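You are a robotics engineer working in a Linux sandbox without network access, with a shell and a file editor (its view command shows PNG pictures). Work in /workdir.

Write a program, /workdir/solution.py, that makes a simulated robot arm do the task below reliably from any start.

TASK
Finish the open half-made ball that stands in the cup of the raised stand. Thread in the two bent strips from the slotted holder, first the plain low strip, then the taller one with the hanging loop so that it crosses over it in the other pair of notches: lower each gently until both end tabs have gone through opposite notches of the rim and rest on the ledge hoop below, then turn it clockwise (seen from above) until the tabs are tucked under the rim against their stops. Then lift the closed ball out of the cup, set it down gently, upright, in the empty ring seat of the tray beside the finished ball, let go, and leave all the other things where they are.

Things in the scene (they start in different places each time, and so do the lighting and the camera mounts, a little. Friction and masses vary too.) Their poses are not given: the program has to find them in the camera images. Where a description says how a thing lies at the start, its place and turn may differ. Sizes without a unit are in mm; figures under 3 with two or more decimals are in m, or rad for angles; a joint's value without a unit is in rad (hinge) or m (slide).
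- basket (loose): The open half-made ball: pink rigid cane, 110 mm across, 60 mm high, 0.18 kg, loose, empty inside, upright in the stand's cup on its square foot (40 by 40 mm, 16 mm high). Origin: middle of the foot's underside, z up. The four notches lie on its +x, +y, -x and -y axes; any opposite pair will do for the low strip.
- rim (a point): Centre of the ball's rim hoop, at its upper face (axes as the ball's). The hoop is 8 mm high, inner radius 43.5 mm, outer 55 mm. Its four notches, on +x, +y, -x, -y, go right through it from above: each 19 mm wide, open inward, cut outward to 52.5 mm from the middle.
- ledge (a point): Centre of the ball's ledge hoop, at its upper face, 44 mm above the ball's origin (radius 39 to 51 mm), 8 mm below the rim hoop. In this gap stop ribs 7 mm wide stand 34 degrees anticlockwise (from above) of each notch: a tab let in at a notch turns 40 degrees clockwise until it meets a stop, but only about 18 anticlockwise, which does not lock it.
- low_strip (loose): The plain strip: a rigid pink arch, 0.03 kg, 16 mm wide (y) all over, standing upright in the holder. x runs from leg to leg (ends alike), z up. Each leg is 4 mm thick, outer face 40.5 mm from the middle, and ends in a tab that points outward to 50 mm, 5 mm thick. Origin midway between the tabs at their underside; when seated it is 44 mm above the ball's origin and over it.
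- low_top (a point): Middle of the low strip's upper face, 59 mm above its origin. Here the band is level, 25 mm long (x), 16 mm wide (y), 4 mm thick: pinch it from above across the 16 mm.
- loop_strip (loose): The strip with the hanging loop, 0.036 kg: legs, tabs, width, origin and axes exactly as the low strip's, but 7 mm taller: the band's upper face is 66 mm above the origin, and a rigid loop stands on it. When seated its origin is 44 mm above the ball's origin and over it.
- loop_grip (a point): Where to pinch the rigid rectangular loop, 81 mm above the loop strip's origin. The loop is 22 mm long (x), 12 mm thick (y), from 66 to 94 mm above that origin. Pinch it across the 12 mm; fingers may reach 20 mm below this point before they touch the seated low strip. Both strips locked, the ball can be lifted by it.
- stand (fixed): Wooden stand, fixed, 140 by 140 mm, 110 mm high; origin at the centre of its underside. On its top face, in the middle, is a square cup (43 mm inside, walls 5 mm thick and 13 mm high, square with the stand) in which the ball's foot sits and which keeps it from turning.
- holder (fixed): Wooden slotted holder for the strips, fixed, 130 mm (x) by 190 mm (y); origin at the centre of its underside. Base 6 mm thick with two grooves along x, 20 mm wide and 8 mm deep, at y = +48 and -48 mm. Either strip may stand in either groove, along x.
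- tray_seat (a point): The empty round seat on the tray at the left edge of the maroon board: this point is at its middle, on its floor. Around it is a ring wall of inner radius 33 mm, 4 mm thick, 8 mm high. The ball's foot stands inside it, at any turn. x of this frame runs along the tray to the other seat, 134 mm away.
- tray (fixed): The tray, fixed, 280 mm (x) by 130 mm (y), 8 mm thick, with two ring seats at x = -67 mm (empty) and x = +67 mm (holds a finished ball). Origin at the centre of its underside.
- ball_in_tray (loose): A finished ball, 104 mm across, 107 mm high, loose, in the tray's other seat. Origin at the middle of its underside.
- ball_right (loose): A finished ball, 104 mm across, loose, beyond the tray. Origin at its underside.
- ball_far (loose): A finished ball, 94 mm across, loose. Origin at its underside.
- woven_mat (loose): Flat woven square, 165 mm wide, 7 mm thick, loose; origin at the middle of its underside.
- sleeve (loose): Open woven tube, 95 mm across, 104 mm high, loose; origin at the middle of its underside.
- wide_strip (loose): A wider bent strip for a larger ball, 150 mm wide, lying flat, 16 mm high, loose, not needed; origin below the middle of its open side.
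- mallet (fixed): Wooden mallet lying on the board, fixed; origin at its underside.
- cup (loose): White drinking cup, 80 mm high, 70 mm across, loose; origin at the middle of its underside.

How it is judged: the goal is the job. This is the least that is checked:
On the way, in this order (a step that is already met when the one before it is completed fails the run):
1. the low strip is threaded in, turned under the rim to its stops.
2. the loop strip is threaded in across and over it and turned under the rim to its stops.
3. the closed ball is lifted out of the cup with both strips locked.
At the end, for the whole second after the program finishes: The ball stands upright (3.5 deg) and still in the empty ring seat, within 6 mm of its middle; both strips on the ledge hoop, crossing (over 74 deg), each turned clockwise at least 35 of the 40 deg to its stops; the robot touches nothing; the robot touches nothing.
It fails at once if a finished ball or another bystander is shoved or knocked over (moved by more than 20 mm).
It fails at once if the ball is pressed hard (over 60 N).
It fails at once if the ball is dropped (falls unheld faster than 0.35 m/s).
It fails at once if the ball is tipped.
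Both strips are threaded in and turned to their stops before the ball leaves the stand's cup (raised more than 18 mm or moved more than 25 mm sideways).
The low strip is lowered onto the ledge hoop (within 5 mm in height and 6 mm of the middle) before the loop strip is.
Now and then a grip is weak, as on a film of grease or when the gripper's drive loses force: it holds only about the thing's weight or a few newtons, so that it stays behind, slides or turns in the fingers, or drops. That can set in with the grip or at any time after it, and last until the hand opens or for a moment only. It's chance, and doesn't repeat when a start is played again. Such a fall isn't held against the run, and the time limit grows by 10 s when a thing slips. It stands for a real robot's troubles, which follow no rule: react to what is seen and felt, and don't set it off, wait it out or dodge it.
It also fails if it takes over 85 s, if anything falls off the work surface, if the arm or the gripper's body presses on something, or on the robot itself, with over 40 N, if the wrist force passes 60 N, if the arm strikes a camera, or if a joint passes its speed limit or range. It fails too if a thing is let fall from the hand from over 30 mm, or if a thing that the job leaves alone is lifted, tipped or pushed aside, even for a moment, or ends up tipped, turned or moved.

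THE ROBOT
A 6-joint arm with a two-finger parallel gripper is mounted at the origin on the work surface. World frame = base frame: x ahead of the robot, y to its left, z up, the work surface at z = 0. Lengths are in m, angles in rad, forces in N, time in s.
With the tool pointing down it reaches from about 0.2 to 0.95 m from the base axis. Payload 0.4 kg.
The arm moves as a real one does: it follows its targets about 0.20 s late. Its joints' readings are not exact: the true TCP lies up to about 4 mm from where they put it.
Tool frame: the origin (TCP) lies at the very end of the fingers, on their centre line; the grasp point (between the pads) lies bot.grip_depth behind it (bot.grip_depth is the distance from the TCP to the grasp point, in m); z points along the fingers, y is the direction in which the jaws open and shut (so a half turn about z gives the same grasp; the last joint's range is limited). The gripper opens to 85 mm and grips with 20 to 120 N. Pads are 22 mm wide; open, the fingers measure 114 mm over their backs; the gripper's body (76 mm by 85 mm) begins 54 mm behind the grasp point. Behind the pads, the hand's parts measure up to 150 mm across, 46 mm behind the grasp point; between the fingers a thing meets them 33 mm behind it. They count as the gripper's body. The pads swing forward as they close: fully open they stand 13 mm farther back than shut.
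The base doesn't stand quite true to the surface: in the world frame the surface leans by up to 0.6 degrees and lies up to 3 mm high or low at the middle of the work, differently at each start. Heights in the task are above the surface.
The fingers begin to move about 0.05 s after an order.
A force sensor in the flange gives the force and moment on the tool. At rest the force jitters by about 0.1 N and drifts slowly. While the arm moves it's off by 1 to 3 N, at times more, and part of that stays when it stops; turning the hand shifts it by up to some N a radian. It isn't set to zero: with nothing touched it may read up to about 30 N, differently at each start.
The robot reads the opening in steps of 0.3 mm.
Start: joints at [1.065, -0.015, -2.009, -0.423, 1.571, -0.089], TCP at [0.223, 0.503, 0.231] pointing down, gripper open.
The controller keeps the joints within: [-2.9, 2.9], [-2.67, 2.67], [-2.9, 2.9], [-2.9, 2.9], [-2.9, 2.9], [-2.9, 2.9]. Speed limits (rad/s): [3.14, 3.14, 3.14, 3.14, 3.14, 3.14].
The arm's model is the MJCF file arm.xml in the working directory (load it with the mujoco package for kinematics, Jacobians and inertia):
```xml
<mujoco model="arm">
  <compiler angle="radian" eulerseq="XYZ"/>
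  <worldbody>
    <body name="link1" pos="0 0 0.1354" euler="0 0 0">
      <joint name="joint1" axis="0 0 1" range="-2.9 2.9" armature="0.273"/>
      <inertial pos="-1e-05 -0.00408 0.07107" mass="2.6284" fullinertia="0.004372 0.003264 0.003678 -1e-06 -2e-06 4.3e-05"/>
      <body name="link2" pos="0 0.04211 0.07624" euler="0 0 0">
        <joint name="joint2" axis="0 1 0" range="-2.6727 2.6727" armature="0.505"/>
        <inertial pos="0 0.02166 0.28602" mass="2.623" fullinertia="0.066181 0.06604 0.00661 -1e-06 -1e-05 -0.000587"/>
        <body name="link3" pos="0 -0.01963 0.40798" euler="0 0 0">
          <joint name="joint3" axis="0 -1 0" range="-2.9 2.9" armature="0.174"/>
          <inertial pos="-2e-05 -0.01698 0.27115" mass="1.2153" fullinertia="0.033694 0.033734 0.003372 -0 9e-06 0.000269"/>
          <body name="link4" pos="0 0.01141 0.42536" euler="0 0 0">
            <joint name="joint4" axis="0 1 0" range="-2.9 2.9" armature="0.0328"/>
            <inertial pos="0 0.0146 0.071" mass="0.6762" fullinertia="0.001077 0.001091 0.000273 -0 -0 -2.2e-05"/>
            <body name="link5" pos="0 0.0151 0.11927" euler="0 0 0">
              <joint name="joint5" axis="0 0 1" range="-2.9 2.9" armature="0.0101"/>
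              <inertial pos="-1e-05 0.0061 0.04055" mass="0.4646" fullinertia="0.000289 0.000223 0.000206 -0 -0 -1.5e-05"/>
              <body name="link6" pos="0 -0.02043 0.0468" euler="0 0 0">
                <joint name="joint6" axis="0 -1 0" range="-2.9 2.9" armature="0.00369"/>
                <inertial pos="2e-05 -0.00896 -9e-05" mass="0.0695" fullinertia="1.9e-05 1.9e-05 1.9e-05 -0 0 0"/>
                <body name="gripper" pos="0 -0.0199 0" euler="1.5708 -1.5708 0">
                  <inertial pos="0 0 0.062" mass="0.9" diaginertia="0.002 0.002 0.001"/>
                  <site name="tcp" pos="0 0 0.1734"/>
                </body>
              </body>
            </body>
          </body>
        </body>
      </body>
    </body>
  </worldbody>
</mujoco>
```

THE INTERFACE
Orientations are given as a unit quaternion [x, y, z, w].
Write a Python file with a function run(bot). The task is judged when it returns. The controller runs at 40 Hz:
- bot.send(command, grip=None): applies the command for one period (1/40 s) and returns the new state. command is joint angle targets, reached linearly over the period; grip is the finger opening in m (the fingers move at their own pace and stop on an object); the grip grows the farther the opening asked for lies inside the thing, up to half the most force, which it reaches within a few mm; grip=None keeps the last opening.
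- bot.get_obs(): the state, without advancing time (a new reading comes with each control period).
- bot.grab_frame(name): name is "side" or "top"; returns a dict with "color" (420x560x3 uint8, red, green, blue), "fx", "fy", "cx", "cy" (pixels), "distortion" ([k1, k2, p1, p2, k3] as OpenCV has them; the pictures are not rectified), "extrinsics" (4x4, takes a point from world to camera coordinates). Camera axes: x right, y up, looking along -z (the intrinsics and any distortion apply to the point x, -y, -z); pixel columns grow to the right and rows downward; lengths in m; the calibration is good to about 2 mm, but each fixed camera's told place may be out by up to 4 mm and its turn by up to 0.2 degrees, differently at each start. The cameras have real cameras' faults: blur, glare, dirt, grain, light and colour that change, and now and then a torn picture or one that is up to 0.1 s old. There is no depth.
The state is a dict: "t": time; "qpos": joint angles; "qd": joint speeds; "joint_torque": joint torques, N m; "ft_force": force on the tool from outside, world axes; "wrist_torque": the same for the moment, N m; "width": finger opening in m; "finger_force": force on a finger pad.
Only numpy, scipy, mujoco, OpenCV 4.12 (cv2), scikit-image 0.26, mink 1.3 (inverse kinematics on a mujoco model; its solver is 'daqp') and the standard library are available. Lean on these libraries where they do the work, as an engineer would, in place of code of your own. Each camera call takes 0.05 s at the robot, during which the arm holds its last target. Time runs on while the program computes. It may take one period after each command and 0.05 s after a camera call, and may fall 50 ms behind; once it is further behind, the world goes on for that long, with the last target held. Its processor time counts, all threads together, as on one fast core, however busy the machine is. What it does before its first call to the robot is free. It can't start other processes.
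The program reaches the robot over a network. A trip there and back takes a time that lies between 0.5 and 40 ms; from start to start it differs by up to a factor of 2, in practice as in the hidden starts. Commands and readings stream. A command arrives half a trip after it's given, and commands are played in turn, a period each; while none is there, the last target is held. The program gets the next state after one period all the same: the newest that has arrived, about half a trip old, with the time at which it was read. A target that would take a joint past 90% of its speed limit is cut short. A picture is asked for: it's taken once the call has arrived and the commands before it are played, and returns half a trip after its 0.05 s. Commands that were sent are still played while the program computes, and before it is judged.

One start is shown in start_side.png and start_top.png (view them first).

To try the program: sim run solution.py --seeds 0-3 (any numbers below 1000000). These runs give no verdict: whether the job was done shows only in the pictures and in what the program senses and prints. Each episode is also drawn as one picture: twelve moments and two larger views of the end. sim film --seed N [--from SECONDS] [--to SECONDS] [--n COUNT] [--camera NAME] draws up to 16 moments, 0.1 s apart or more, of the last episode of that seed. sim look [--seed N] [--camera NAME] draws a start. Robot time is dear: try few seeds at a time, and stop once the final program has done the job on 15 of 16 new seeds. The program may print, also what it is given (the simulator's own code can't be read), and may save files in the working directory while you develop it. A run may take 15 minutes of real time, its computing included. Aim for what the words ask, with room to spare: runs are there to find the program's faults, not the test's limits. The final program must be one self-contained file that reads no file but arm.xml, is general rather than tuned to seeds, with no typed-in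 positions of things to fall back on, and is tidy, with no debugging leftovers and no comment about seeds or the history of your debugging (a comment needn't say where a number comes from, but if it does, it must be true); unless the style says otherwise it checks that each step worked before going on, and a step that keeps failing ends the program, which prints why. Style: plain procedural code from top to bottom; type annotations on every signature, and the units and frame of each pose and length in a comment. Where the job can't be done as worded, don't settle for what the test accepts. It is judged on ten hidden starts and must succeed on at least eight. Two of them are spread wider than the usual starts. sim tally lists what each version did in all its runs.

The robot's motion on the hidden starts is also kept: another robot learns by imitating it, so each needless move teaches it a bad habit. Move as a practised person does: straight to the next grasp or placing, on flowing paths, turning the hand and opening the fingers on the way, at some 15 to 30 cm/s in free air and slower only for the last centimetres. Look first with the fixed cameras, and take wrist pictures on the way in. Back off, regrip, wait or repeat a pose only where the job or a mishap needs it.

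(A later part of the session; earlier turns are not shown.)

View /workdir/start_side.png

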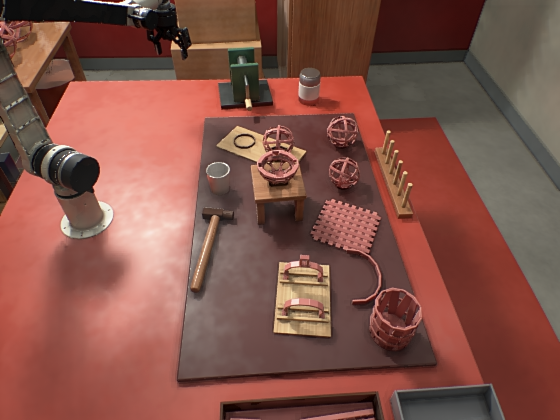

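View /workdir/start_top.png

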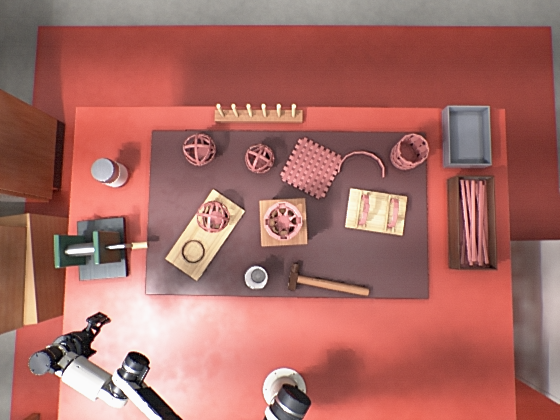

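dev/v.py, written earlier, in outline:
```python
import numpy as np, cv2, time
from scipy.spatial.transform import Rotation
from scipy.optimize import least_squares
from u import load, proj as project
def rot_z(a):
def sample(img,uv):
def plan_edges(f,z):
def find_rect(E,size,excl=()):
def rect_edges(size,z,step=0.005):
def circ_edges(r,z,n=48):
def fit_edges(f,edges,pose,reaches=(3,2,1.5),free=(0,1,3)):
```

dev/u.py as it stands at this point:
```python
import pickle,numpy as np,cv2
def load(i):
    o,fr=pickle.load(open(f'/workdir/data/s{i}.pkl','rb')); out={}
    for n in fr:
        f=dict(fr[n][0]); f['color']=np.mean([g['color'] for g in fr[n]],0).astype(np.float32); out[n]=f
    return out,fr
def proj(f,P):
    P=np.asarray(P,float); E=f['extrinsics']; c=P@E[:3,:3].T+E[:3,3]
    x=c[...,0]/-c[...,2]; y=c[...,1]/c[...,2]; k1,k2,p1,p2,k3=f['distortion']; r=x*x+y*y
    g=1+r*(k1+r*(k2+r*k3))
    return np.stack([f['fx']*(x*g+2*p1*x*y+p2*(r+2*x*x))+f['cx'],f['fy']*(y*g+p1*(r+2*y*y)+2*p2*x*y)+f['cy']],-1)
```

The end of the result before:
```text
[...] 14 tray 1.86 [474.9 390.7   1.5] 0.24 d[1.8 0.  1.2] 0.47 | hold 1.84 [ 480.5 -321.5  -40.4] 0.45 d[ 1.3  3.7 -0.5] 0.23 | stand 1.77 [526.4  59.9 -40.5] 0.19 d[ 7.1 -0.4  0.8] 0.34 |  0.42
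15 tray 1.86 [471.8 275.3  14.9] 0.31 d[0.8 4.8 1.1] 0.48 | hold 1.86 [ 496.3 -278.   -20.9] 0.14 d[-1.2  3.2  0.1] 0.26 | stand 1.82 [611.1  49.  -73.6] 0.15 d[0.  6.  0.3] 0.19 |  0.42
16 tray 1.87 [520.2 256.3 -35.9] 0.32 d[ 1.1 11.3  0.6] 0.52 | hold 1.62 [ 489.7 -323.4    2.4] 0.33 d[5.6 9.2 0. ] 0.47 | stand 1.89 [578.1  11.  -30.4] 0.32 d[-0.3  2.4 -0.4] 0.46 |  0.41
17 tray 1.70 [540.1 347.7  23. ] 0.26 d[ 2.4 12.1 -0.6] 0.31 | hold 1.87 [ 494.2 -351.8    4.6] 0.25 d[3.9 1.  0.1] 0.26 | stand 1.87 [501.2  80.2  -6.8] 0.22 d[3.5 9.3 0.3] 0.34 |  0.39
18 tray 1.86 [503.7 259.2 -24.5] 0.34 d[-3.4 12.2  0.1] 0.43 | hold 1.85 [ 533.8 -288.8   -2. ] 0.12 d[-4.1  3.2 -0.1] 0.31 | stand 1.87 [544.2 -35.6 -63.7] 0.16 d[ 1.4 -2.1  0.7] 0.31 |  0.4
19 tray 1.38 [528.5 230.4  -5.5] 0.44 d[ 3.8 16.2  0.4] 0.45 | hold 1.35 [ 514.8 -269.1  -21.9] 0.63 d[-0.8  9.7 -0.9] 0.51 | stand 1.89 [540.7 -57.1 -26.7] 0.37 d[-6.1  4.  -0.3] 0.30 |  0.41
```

```bash
cd /workdir/dev; cat > t1.py <<'E'
from v import *
import pickle
res=pickle.load(open('res.pkl','rb'))
np.set_printoptions(precision=2,suppress=True,linewidth=200)
def draw(f,sets,c,h=40,k=6):
    u=project(f,c).round().astype(int); im=cv2.resize(f['color'][u[1]-h:u[1]+h,u[0]-h:u[0]+h,::-1],None,fx=k,fy=k,interpolation=cv2.INTER_CUBIC).clip(0,255).astype(np.uint8)
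    for P in sets:
        for p in (project(f,P)-u+h+0.5)*k-0.5: cv2.circle(im,tuple(np.round(p).astype(int)),1,(255,0,0),-1)
    return im
if __name__=='__main__':
  rows=[]
  for i in range(20):
    F,_=load(i); line=f'{i}'
    for nm,size,z in (('hold',(.13,.19),.006),('stand',(.14,.14),.11)):
        p,e,r=fit_edges(F['top'],rect_edges(size,z),res[i][nm][0]); line+=f' {nm} {r.mean():.2f}'
    print(line)
    if i in (3,8,11,12):
        r=[]
        for nm,size,z in (('hold',(.13,.19),.006),('stand',(.14,.14),.11)):
            for n,p in zip(('top','side'),res[i][nm]):
                S=[rect_edges(size,z)[0]]+([circ_edges(.055,.17)[0],circ_edges(.0435,.17)[0]] if nm=='stand' else [])
                r.append(draw(F[n],[s@rot_z(p[3]).T+p[:3] for s in S],p[:3]+[0,0,z]))
        rows.append(np.hstack(r))
  cv2.imwrite('/tmp/a.png',np.vstack(rows))
E
python t1.py
```

View /tmp/a.png

```text
0 hold -0.46 stand -0.33
1 hold -0.30 stand -0.15
2 hold -0.36 stand -0.44
3 hold -0.32 stand -0.12
4 hold -0.34 stand -0.16
5 hold -0.35 stand -0.26
6 hold -0.46 stand -0.22
7 hold -0.36 stand -0.23
8 hold -0.59 stand -0.44
9 hold -0.40 stand -0.25
10 hold -0.33 stand -0.28
11 hold -0.70 stand -0.31
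12 hold -0.28 stand -0.16
13 hold -0.26 stand -0.18
14 hold -0.44 stand -0.18
15 hold -0.13 stand -0.14
16 hold -0.33 stand -0.33
17 hold -0.24 stand -0.23
18 hold -0.09 stand -0.18
19 hold -0.59 stand -0.37
```

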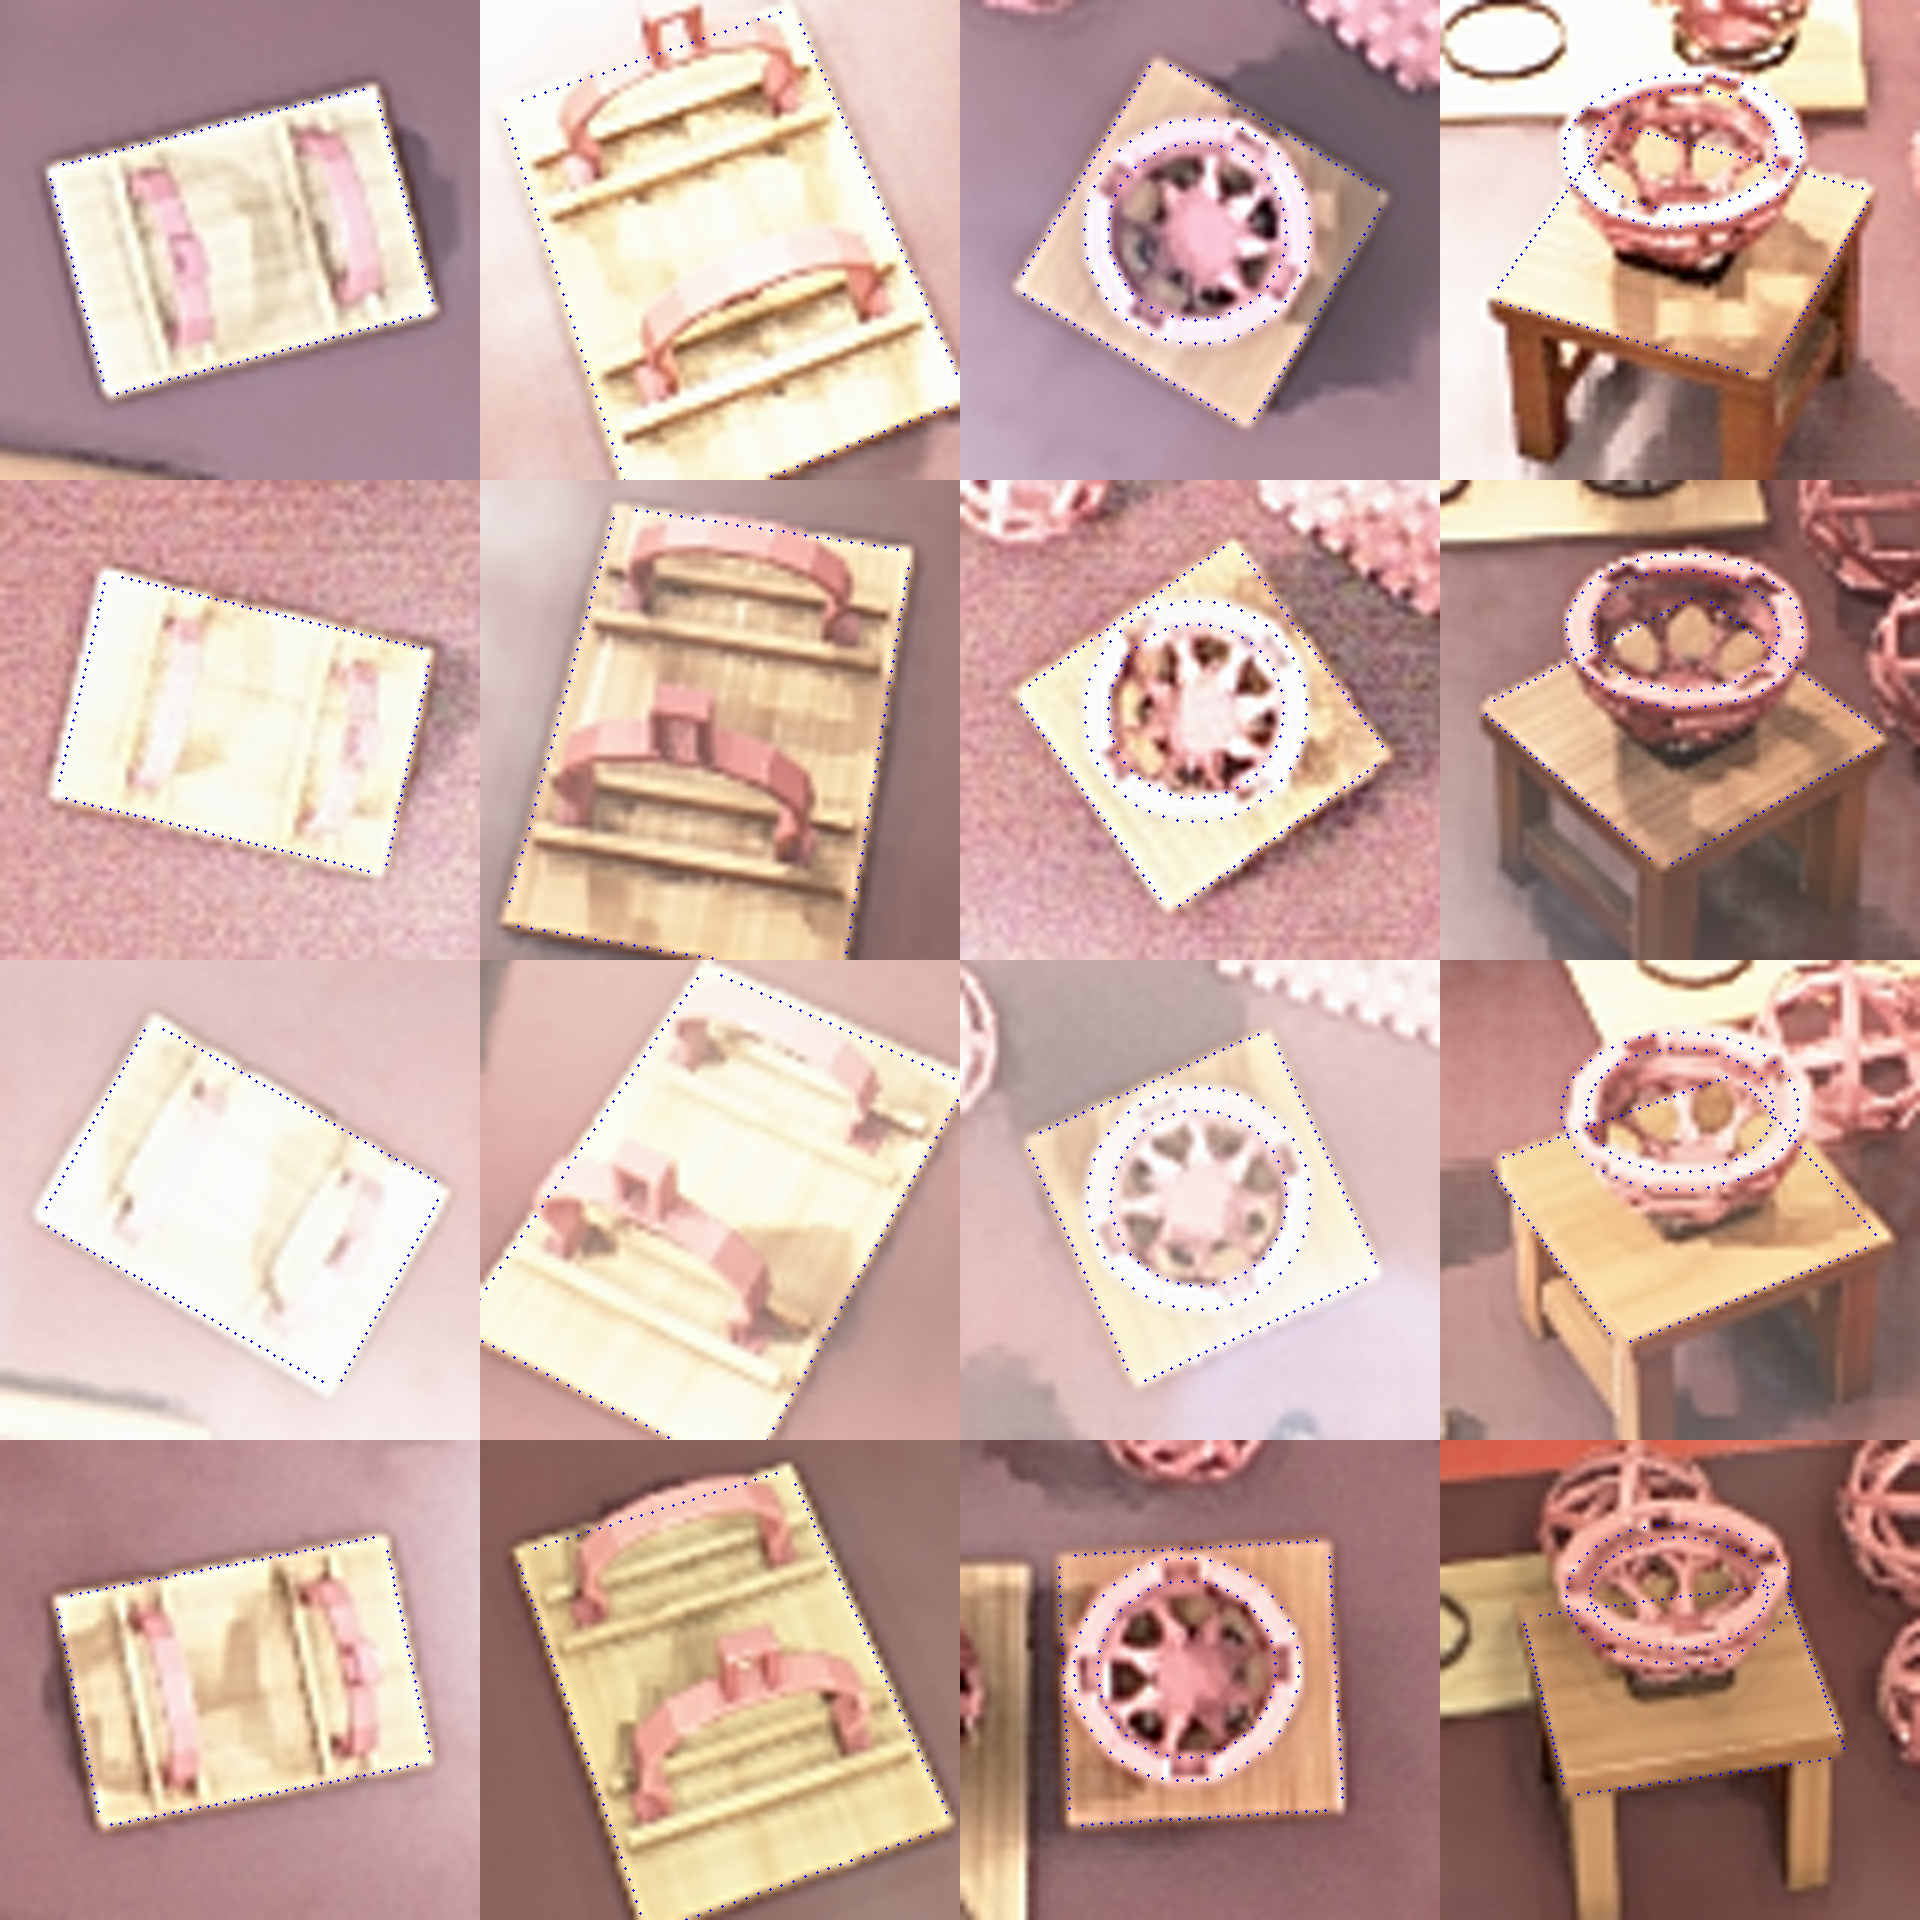

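```bash
cd /workdir; cat > dev/exp1_tail.py <<'E'
import mujoco, pickle, os
M=mujoco.MjModel.from_xml_path('arm.xml'); D=mujoco.MjData(M)
def fk(q):
    D.qpos[:]=q; mujoco.mj_kinematics(M,D); return D.site_xpos[0].copy(),D.site_xmat[0].reshape(3,3).copy()
def ik(pose,q):
    R=rot_z(pose[3])@np.diag([1,-1,-1.]); q=q.copy(); J=np.zeros((6,6))
    for _ in range(4):
        p,r=fk(q); mujoco.mj_comPos(M,D); mujoco.mj_jacSite(M,D,J[:3],J[3:],0)
        q+=np.linalg.solve(J,np.r_[pose[:3]-p,Rotation.from_matrix(R@r.T).as_rotvec()])
    return q
def run(bot):
    log=[]; pics={}; B=0.010
    def look(n,k=3):
        fs=[bot.grab_frame(n) for _ in range(k)]; f=dict(fs[0]); f['color']=np.mean([g['color'] for g in fs],0).astype(np.float32); return f
    def snap(tag): pics[tag]=(look('top',2),look('side',3),bot.get_obs())
    snap('start'); top=pics['start'][0]
    v,xy,a=find_rect(plan_edges(top,B+.006),(.13,.19)); H,_,_=fit_edges(top,rect_edges((.13,.19),.006),[*xy,B,a])
    v,xy,a=find_rect(plan_edges(top,B+.11),(.14,.14)); S,_,_=fit_edges(top,rect_edges((.14,.14),.11),[*xy,B,a])
    S[3]=(S[3]-H[3]+np.pi/4)%(np.pi/2)-np.pi/4+H[3]
    st={'q':bot.get_obs()['qpos'].copy()}; p,r=fk(st['q']); st['p']=np.r_[p,np.arctan2(r[1,0],r[0,0])]
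    print('start',st['p'],H,S)
    if abs(st['p'][3]-H[3])>np.pi/2+.6: H[3]+=np.pi*np.sign(st['p'][3]); S[3]+=np.pi*np.sign(st['p'][3])
    def step(p,g=None,tag=''):
        st['p']=np.array(p); st['q']=ik(p,st['q']); o=bot.send(st['q'],g); a,r=fk(o['qpos'])
        log.append(dict(o,cmd=st['p'],qc=st['q'],p=np.r_[a,np.arctan2(r[1,0],r[0,0])],tag=tag)); return o
    def go(p,T,g=None,tag=''):
        p0=st['p']; n=int(T*40)
        for i in range(1,n+1):
            s=i/n; o=step(p0+(np.array(p)-p0)*s**3*(10-15*s+6*s*s),g,tag)
        return o
    side=-1 if np.cos(H[3])>0 else 1   # near groove
    G=H.copy(); G[:3]+=rot_z(H[3])@[0,side*.048,.006+.046]
    go([st['p'][0]+.1,st['p'][1]-.2,.28,(st['p'][3]*2+G[3])/3],1.5,.045,'go'); go([*G[:2],.28,G[3]],2.5,tag='go'); go(G,1.5,tag='down'); go(G,.5,tag='wait'); go(G,.8,0.0,'close'); snap('grasp')
    go([*G[:2],.22,G[3]],1.2,tag='lift'); go(st['p'],.5,tag='wait'); snap('lift')
    hov=np.array([*S[:2],B+.17+.046+.04,S[3]]); go(hov,2,tag='go'); go(hov,.6,tag='wait'); snap('hover40')
    hov[2]-=.028; go(hov,.6,tag='go'); o=go(hov,.6,tag='wait'); snap('hover12'); f0=o['ft_force']
    while st['p'][2]>hov[2]-.036:
        o=step(st['p']-[0,0,.008/40,0],tag='probe')
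        if o['ft_force'][2]-f0[2]>3: break
    go(st['p'],1,tag='press'); snap('touch'); print('touch',log[-1]['p'],log[-1]['p'][2]-hov[2])
    go(st['p']+[0,0,.003,0],.5,tag='up'); go(st['p'],.5,tag='wait')
    pickle.dump((log,pics,H,S),open(f'data/e1_{len([f for f in os.listdir("data") if f[:2]=="e1"])}.pkl','wb'))
E
(cat dev/u.py; echo "project=proj"; sed '/^if __name__/,$d; /^from u import/d' dev/v.py; cat dev/exp1_tail.py) > dev/exp1.py; sim run dev/exp1.py --seeds 0; sim run dev/exp1.py --seeds 7; ls pics data
```

```text
seed 0: ran (21.57 s, 0.12 s of it while the program computed)
  peaks (forces smoothed over 0.04 s; joint_speed as a share of its limit): {'wrist_N': 9.43, 'joint_speed': 0.4}
  printed:
    start [0.22095009 0.50132036 0.22873407 1.15450223] [ 0.46353225 -0.31316379  0.01       -0.23566602] [ 0.58248859  0.02549928  0.01       -0.88682693]
    touch [ 0.58373428  0.02540692  0.21224105 -0.88591996] -0.02575894545476562
seed 0 drawn, picture: /workdir/pics/film_21_0.png
1 run
seed 7: ran (21.26 s, 0.21 s of it while the program computed)
  peaks (forces smoothed over 0.04 s; joint_speed as a share of its limit): {'wrist_N': 9.77, 'joint_speed': 0.32}
  printed:
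    start [0.2214776  0.50107005 0.22873374 1.15377156] [ 0.48623211 -0.18768165  0.01        0.01680419] [ 0.58219784  0.07096131  0.01       -0.19012448]
    touch [ 0.58348308  0.07088177  0.2133235  -0.19013744] -0.024676503248271697
seed 7 drawn, picture: /workdir/pics/film_22_7.png
1 run
data:
e1_0.pkl
e1_1.pkl
s0.pkl
s1.pkl
s10.pkl
s11.pkl
s12.pkl
s13.pkl
s14.pkl
s15.pkl
s16.pkl
s17.pkl
s18.pkl
s19.pkl
s2.pkl
s3.pkl
s4.pkl
s5.pkl
s6.pkl
s7.pkl
s8.pkl
s9.pkl

pics:
film_21_0.png
film_22_7.png
```

View /workdir/pics/film_21_0.png

```bash
cd /workdir/dev; python -c "import matplotlib" ; cat > pl.py <<'E'
import numpy as np,cv2
def plot(t,panels,path,W=1800,h=190,marks=()):
    ims=[]
    for name,Y in panels:
        Y=np.asarray(Y,float).reshape(len(t),-1); im=np.full((h,W,3),255,np.uint8); lo,hi=Y.min(),Y.max()+1e-9
        X=(t-t[0])/(t[-1]-t[0])*(W-1)
        for s in np.arange(np.ceil(t[0]),t[-1]):
            x=int((s-t[0])/(t[-1]-t[0])*(W-1)); cv2.line(im,(x,0),(x,h),(225,225,225)); cv2.putText(im,f'{s:.0f}',(x,h-3),0,.4,(0,0,0))
        y0=int(h-8-(0-lo)/(hi-lo)*(h-16)); cv2.line(im,(0,y0),(W,y0),(180,180,180))
        for k in range(Y.shape[1]):
            cv2.polylines(im,[np.c_[X,h-8-(Y[:,k]-lo)/(hi-lo)*(h-16)].astype(np.int32)],False,[(0,0,255),(0,160,0),(255,0,0),(0,0,0),(200,0,200),(0,180,200)][k],1,cv2.LINE_AA)
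        cv2.putText(im,f'{name} [{lo:.3f},{hi:.3f}]',(5,15),0,.55,(0,0,0)); im[-1]=0; ims.append(im)
    cv2.imwrite(path,np.vstack(ims))
E
python -c "
import pickle
from pl import *
from u import proj
log,pics,H,S=pickle.load(open('../data/e1_0.pkl','rb'))
g=lambda k:np.array([l[k] for l in log]); t=g('t')
e=(g('p')-g('cmd'))*[1e3,1e3,1e3,57.3]
plot(t,[('cmd',g('cmd')),('err',e.clip(-3,3)),('F',g('ft_force')-g('ft_force')[0]),('M',g('wrist_torque')-g('wrist_torque')[0]),('w',g('width')),('ff',g('finger_force')),('qe',(g('qpos')-g('qc')).clip(-.004,.004))],'/tmp/a.png')
np.set_printoptions(precision=3,suppress=True,linewidth=200)
for l in log[-95:-20:2]: print(round(l['t'],3),l['tag'],l['cmd'][2]*1e3,(l['p']*1e3)[:3],l['ft_force']-log[-100]['ft_force'],l['wrist_torque']-log[-100]['wrist_torque'])
rows=[]
for i in (0,1):
  log,pics,H,S=pickle.load(open(f'../data/e1_{i}.pkl','rb'))
  for c in (0,1):
    r=[]
    for tag in ('grasp','lift','hover40','hover12'):
        f=pics[tag][c]; p=[l for l in log if l['t']<pics[tag][2]['t']][-1]['p'][:3]
        u=proj(f,p-[0,0,.02]).astype(int); r.append(cv2.resize(f['color'][u[1]-40:u[1]+40,u[0]-40:u[0]+40,::-1],None,fx=6,fy=6,interpolation=cv2.INTER_CUBIC).clip(0,255).astype(np.uint8))
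    rows.append(np.hstack(r))
cv2.imwrite('/tmp/b.png',np.vstack(rows))
"
```

View /tmp/a.png

View /tmp/b.png

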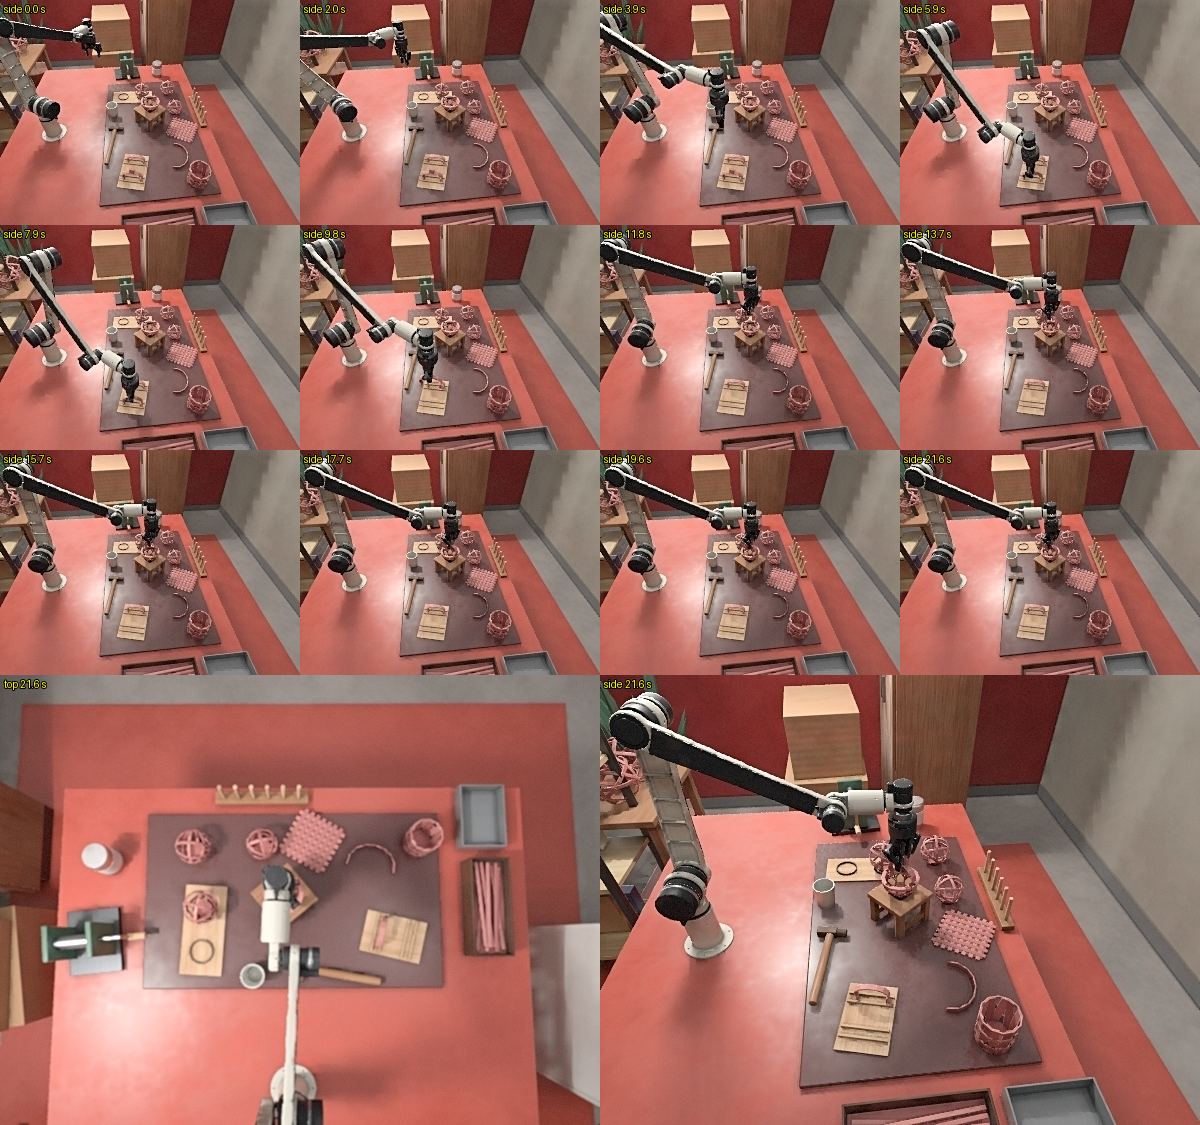

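```text
17.517 probe 212.3999999999993 [582.466  25.763 214.065] [-0.285  0.163 -0.487] [-0.038 -0.006 -0.006]
17.567 probe 211.99999999999926 [582.473  25.662 213.669] [-0.443  0.499 -0.988] [-0.033 -0.009  0.001]
17.617 probe 211.59999999999926 [582.479  25.584 213.273] [-0.271  0.224 -0.591] [-0.028 -0.001  0.005]
17.667 probe 211.19999999999925 [582.483  25.531 212.877] [-0.706  0.027 -0.329] [-0.027 -0.001 -0.004]
17.717 probe 210.79999999999924 [582.535  25.438 212.545] [-0.916  0.535  0.095] [-0.029 -0.017  0.002]
17.767 probe 210.39999999999924 [582.691  25.341 212.404] [-0.8    0.057  0.584] [-0.026  0.038  0.002]
17.817 probe 209.9999999999992 [582.861  25.294 212.338] [-1.255  0.11   2.161] [-0.012  0.157  0.007]
17.867 probe 209.5999999999992 [583.025  25.348 212.303] [-1.614  0.385  3.243] [-0.001  0.279 -0.008]
17.917 press 209.5999999999992 [583.191  25.39  212.274] [-2.16   0.695  4.464] [-0.006  0.389 -0.002]
17.967 press 209.5999999999992 [583.363  25.413 212.247] [-2.627  0.534  5.825] [ 0.005  0.476 -0.012]
18.017 press 209.5999999999992 [583.504  25.411 212.237] [-3.155  0.624  6.328] [ 0.02   0.539 -0.006]
18.067 press 209.5999999999992 [583.596  25.412 212.236] [-2.982  0.883  7.132] [0.028 0.571 0.   ]
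18.117 press 209.5999999999992 [583.653  25.41  212.238] [-2.864  0.726  7.092] [ 0.019  0.6   -0.001]
18.167 press 209.5999999999992 [583.688  25.408 212.242] [-2.991  0.79   7.15 ] [ 0.015  0.606 -0.015]
18.217 press 209.5999999999992 [583.707  25.408 212.241] [-3.039  0.478  7.228] [ 0.018  0.615 -0.008]
18.267 press 209.5999999999992 [583.72   25.408 212.241] [-3.144  0.728  7.078] [ 0.019  0.627 -0.009]
18.317 press 209.5999999999992 [583.726  25.406 212.242] [-3.057  0.363  7.26 ] [ 0.015  0.621 -0.008]
18.367 press 209.5999999999992 [583.731  25.406 212.244] [-3.228  0.48   7.277] [ 0.017  0.624 -0.001]
18.417 press 209.5999999999992 [583.732  25.407 212.242] [-3.09   0.557  7.118] [ 0.018  0.625 -0.003]
18.467 press 209.5999999999992 [583.734  25.406 212.242] [-3.075  0.453  7.054] [ 0.013  0.625 -0.009]
18.517 press 209.5999999999992 [583.733  25.407 212.24 ] [-3.05   0.505  7.298] [ 0.018  0.627 -0.003]
18.567 press 209.5999999999992 [583.735  25.407 212.243] [-3.166  0.622  7.33 ] [ 0.018  0.623 -0.013]
18.617 press 209.5999999999992 [583.734  25.406 212.242] [-3.257  0.456  7.437] [ 0.017  0.619 -0.001]
18.667 press 209.5999999999992 [583.736  25.407 212.243] [-3.318  0.532  7.25 ] [ 0.017  0.629 -0.001]
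18.717 press 209.5999999999992 [583.735  25.407 212.243] [-3.155  0.56   7.341] [ 0.012  0.629 -0.008]
18.767 press 209.5999999999992 [583.735  25.409 212.242] [-3.273  0.558  7.192] [ 0.008  0.629 -0.011]
18.817 press 209.5999999999992 [583.735  25.408 212.242] [-3.2    0.692  7.274] [ 0.018  0.631 -0.007]
18.867 press 209.5999999999992 [583.734  25.407 212.241] [-2.995  0.543  7.329] [ 0.023  0.633 -0.005]
19.3 up 209.6256799999992 [583.735  25.409 212.242] [-3.279  0.51   7.307] [ 0.02   0.62  -0.009]
19.35 up 209.77375999999919 [583.735  25.408 212.242] [-3.116  0.574  7.249] [ 0.02   0.629 -0.012]
19.4 up 210.0892399999992 [583.734  25.407 212.242] [-3.274  0.317  7.277] [ 0.018  0.623 -0.004]
19.45 up 210.5523199999992 [583.734  25.407 212.24 ] [-3.281  0.548  7.412] [ 0.013  0.622 -0.007]
19.5 up 211.0999999999992 [583.735  25.407 212.242] [-3.234  0.53   7.297] [ 0.008  0.628 -0.01 ]
19.55 up 211.6476799999992 [583.735  25.406 212.242] [-3.202  0.449  7.027] [ 0.013  0.622 -0.007]
19.6 up 212.1107599999992 [583.735  25.406 212.242] [-3.019  0.57   7.344] [ 0.021  0.631 -0.005]
19.65 up 212.4262399999992 [583.733  25.408 212.241] [-3.062  0.527  7.355] [ 0.016  0.617 -0.01 ]
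19.7 up 212.5743199999992 [583.649  25.429 212.211] [-2.872  0.596  7.723] [ 0.038  0.592 -0.012]
19.75 up 212.5999999999992 [583.56   25.435 212.18 ] [-3.062  0.522  8.953] [ 0.035  0.581 -0.006]
Traceback (most recent call last):
  File "<string>", line 1, in <module>
    import matplotlib
ModuleNotFoundError: No module named 'matplotlib'
```

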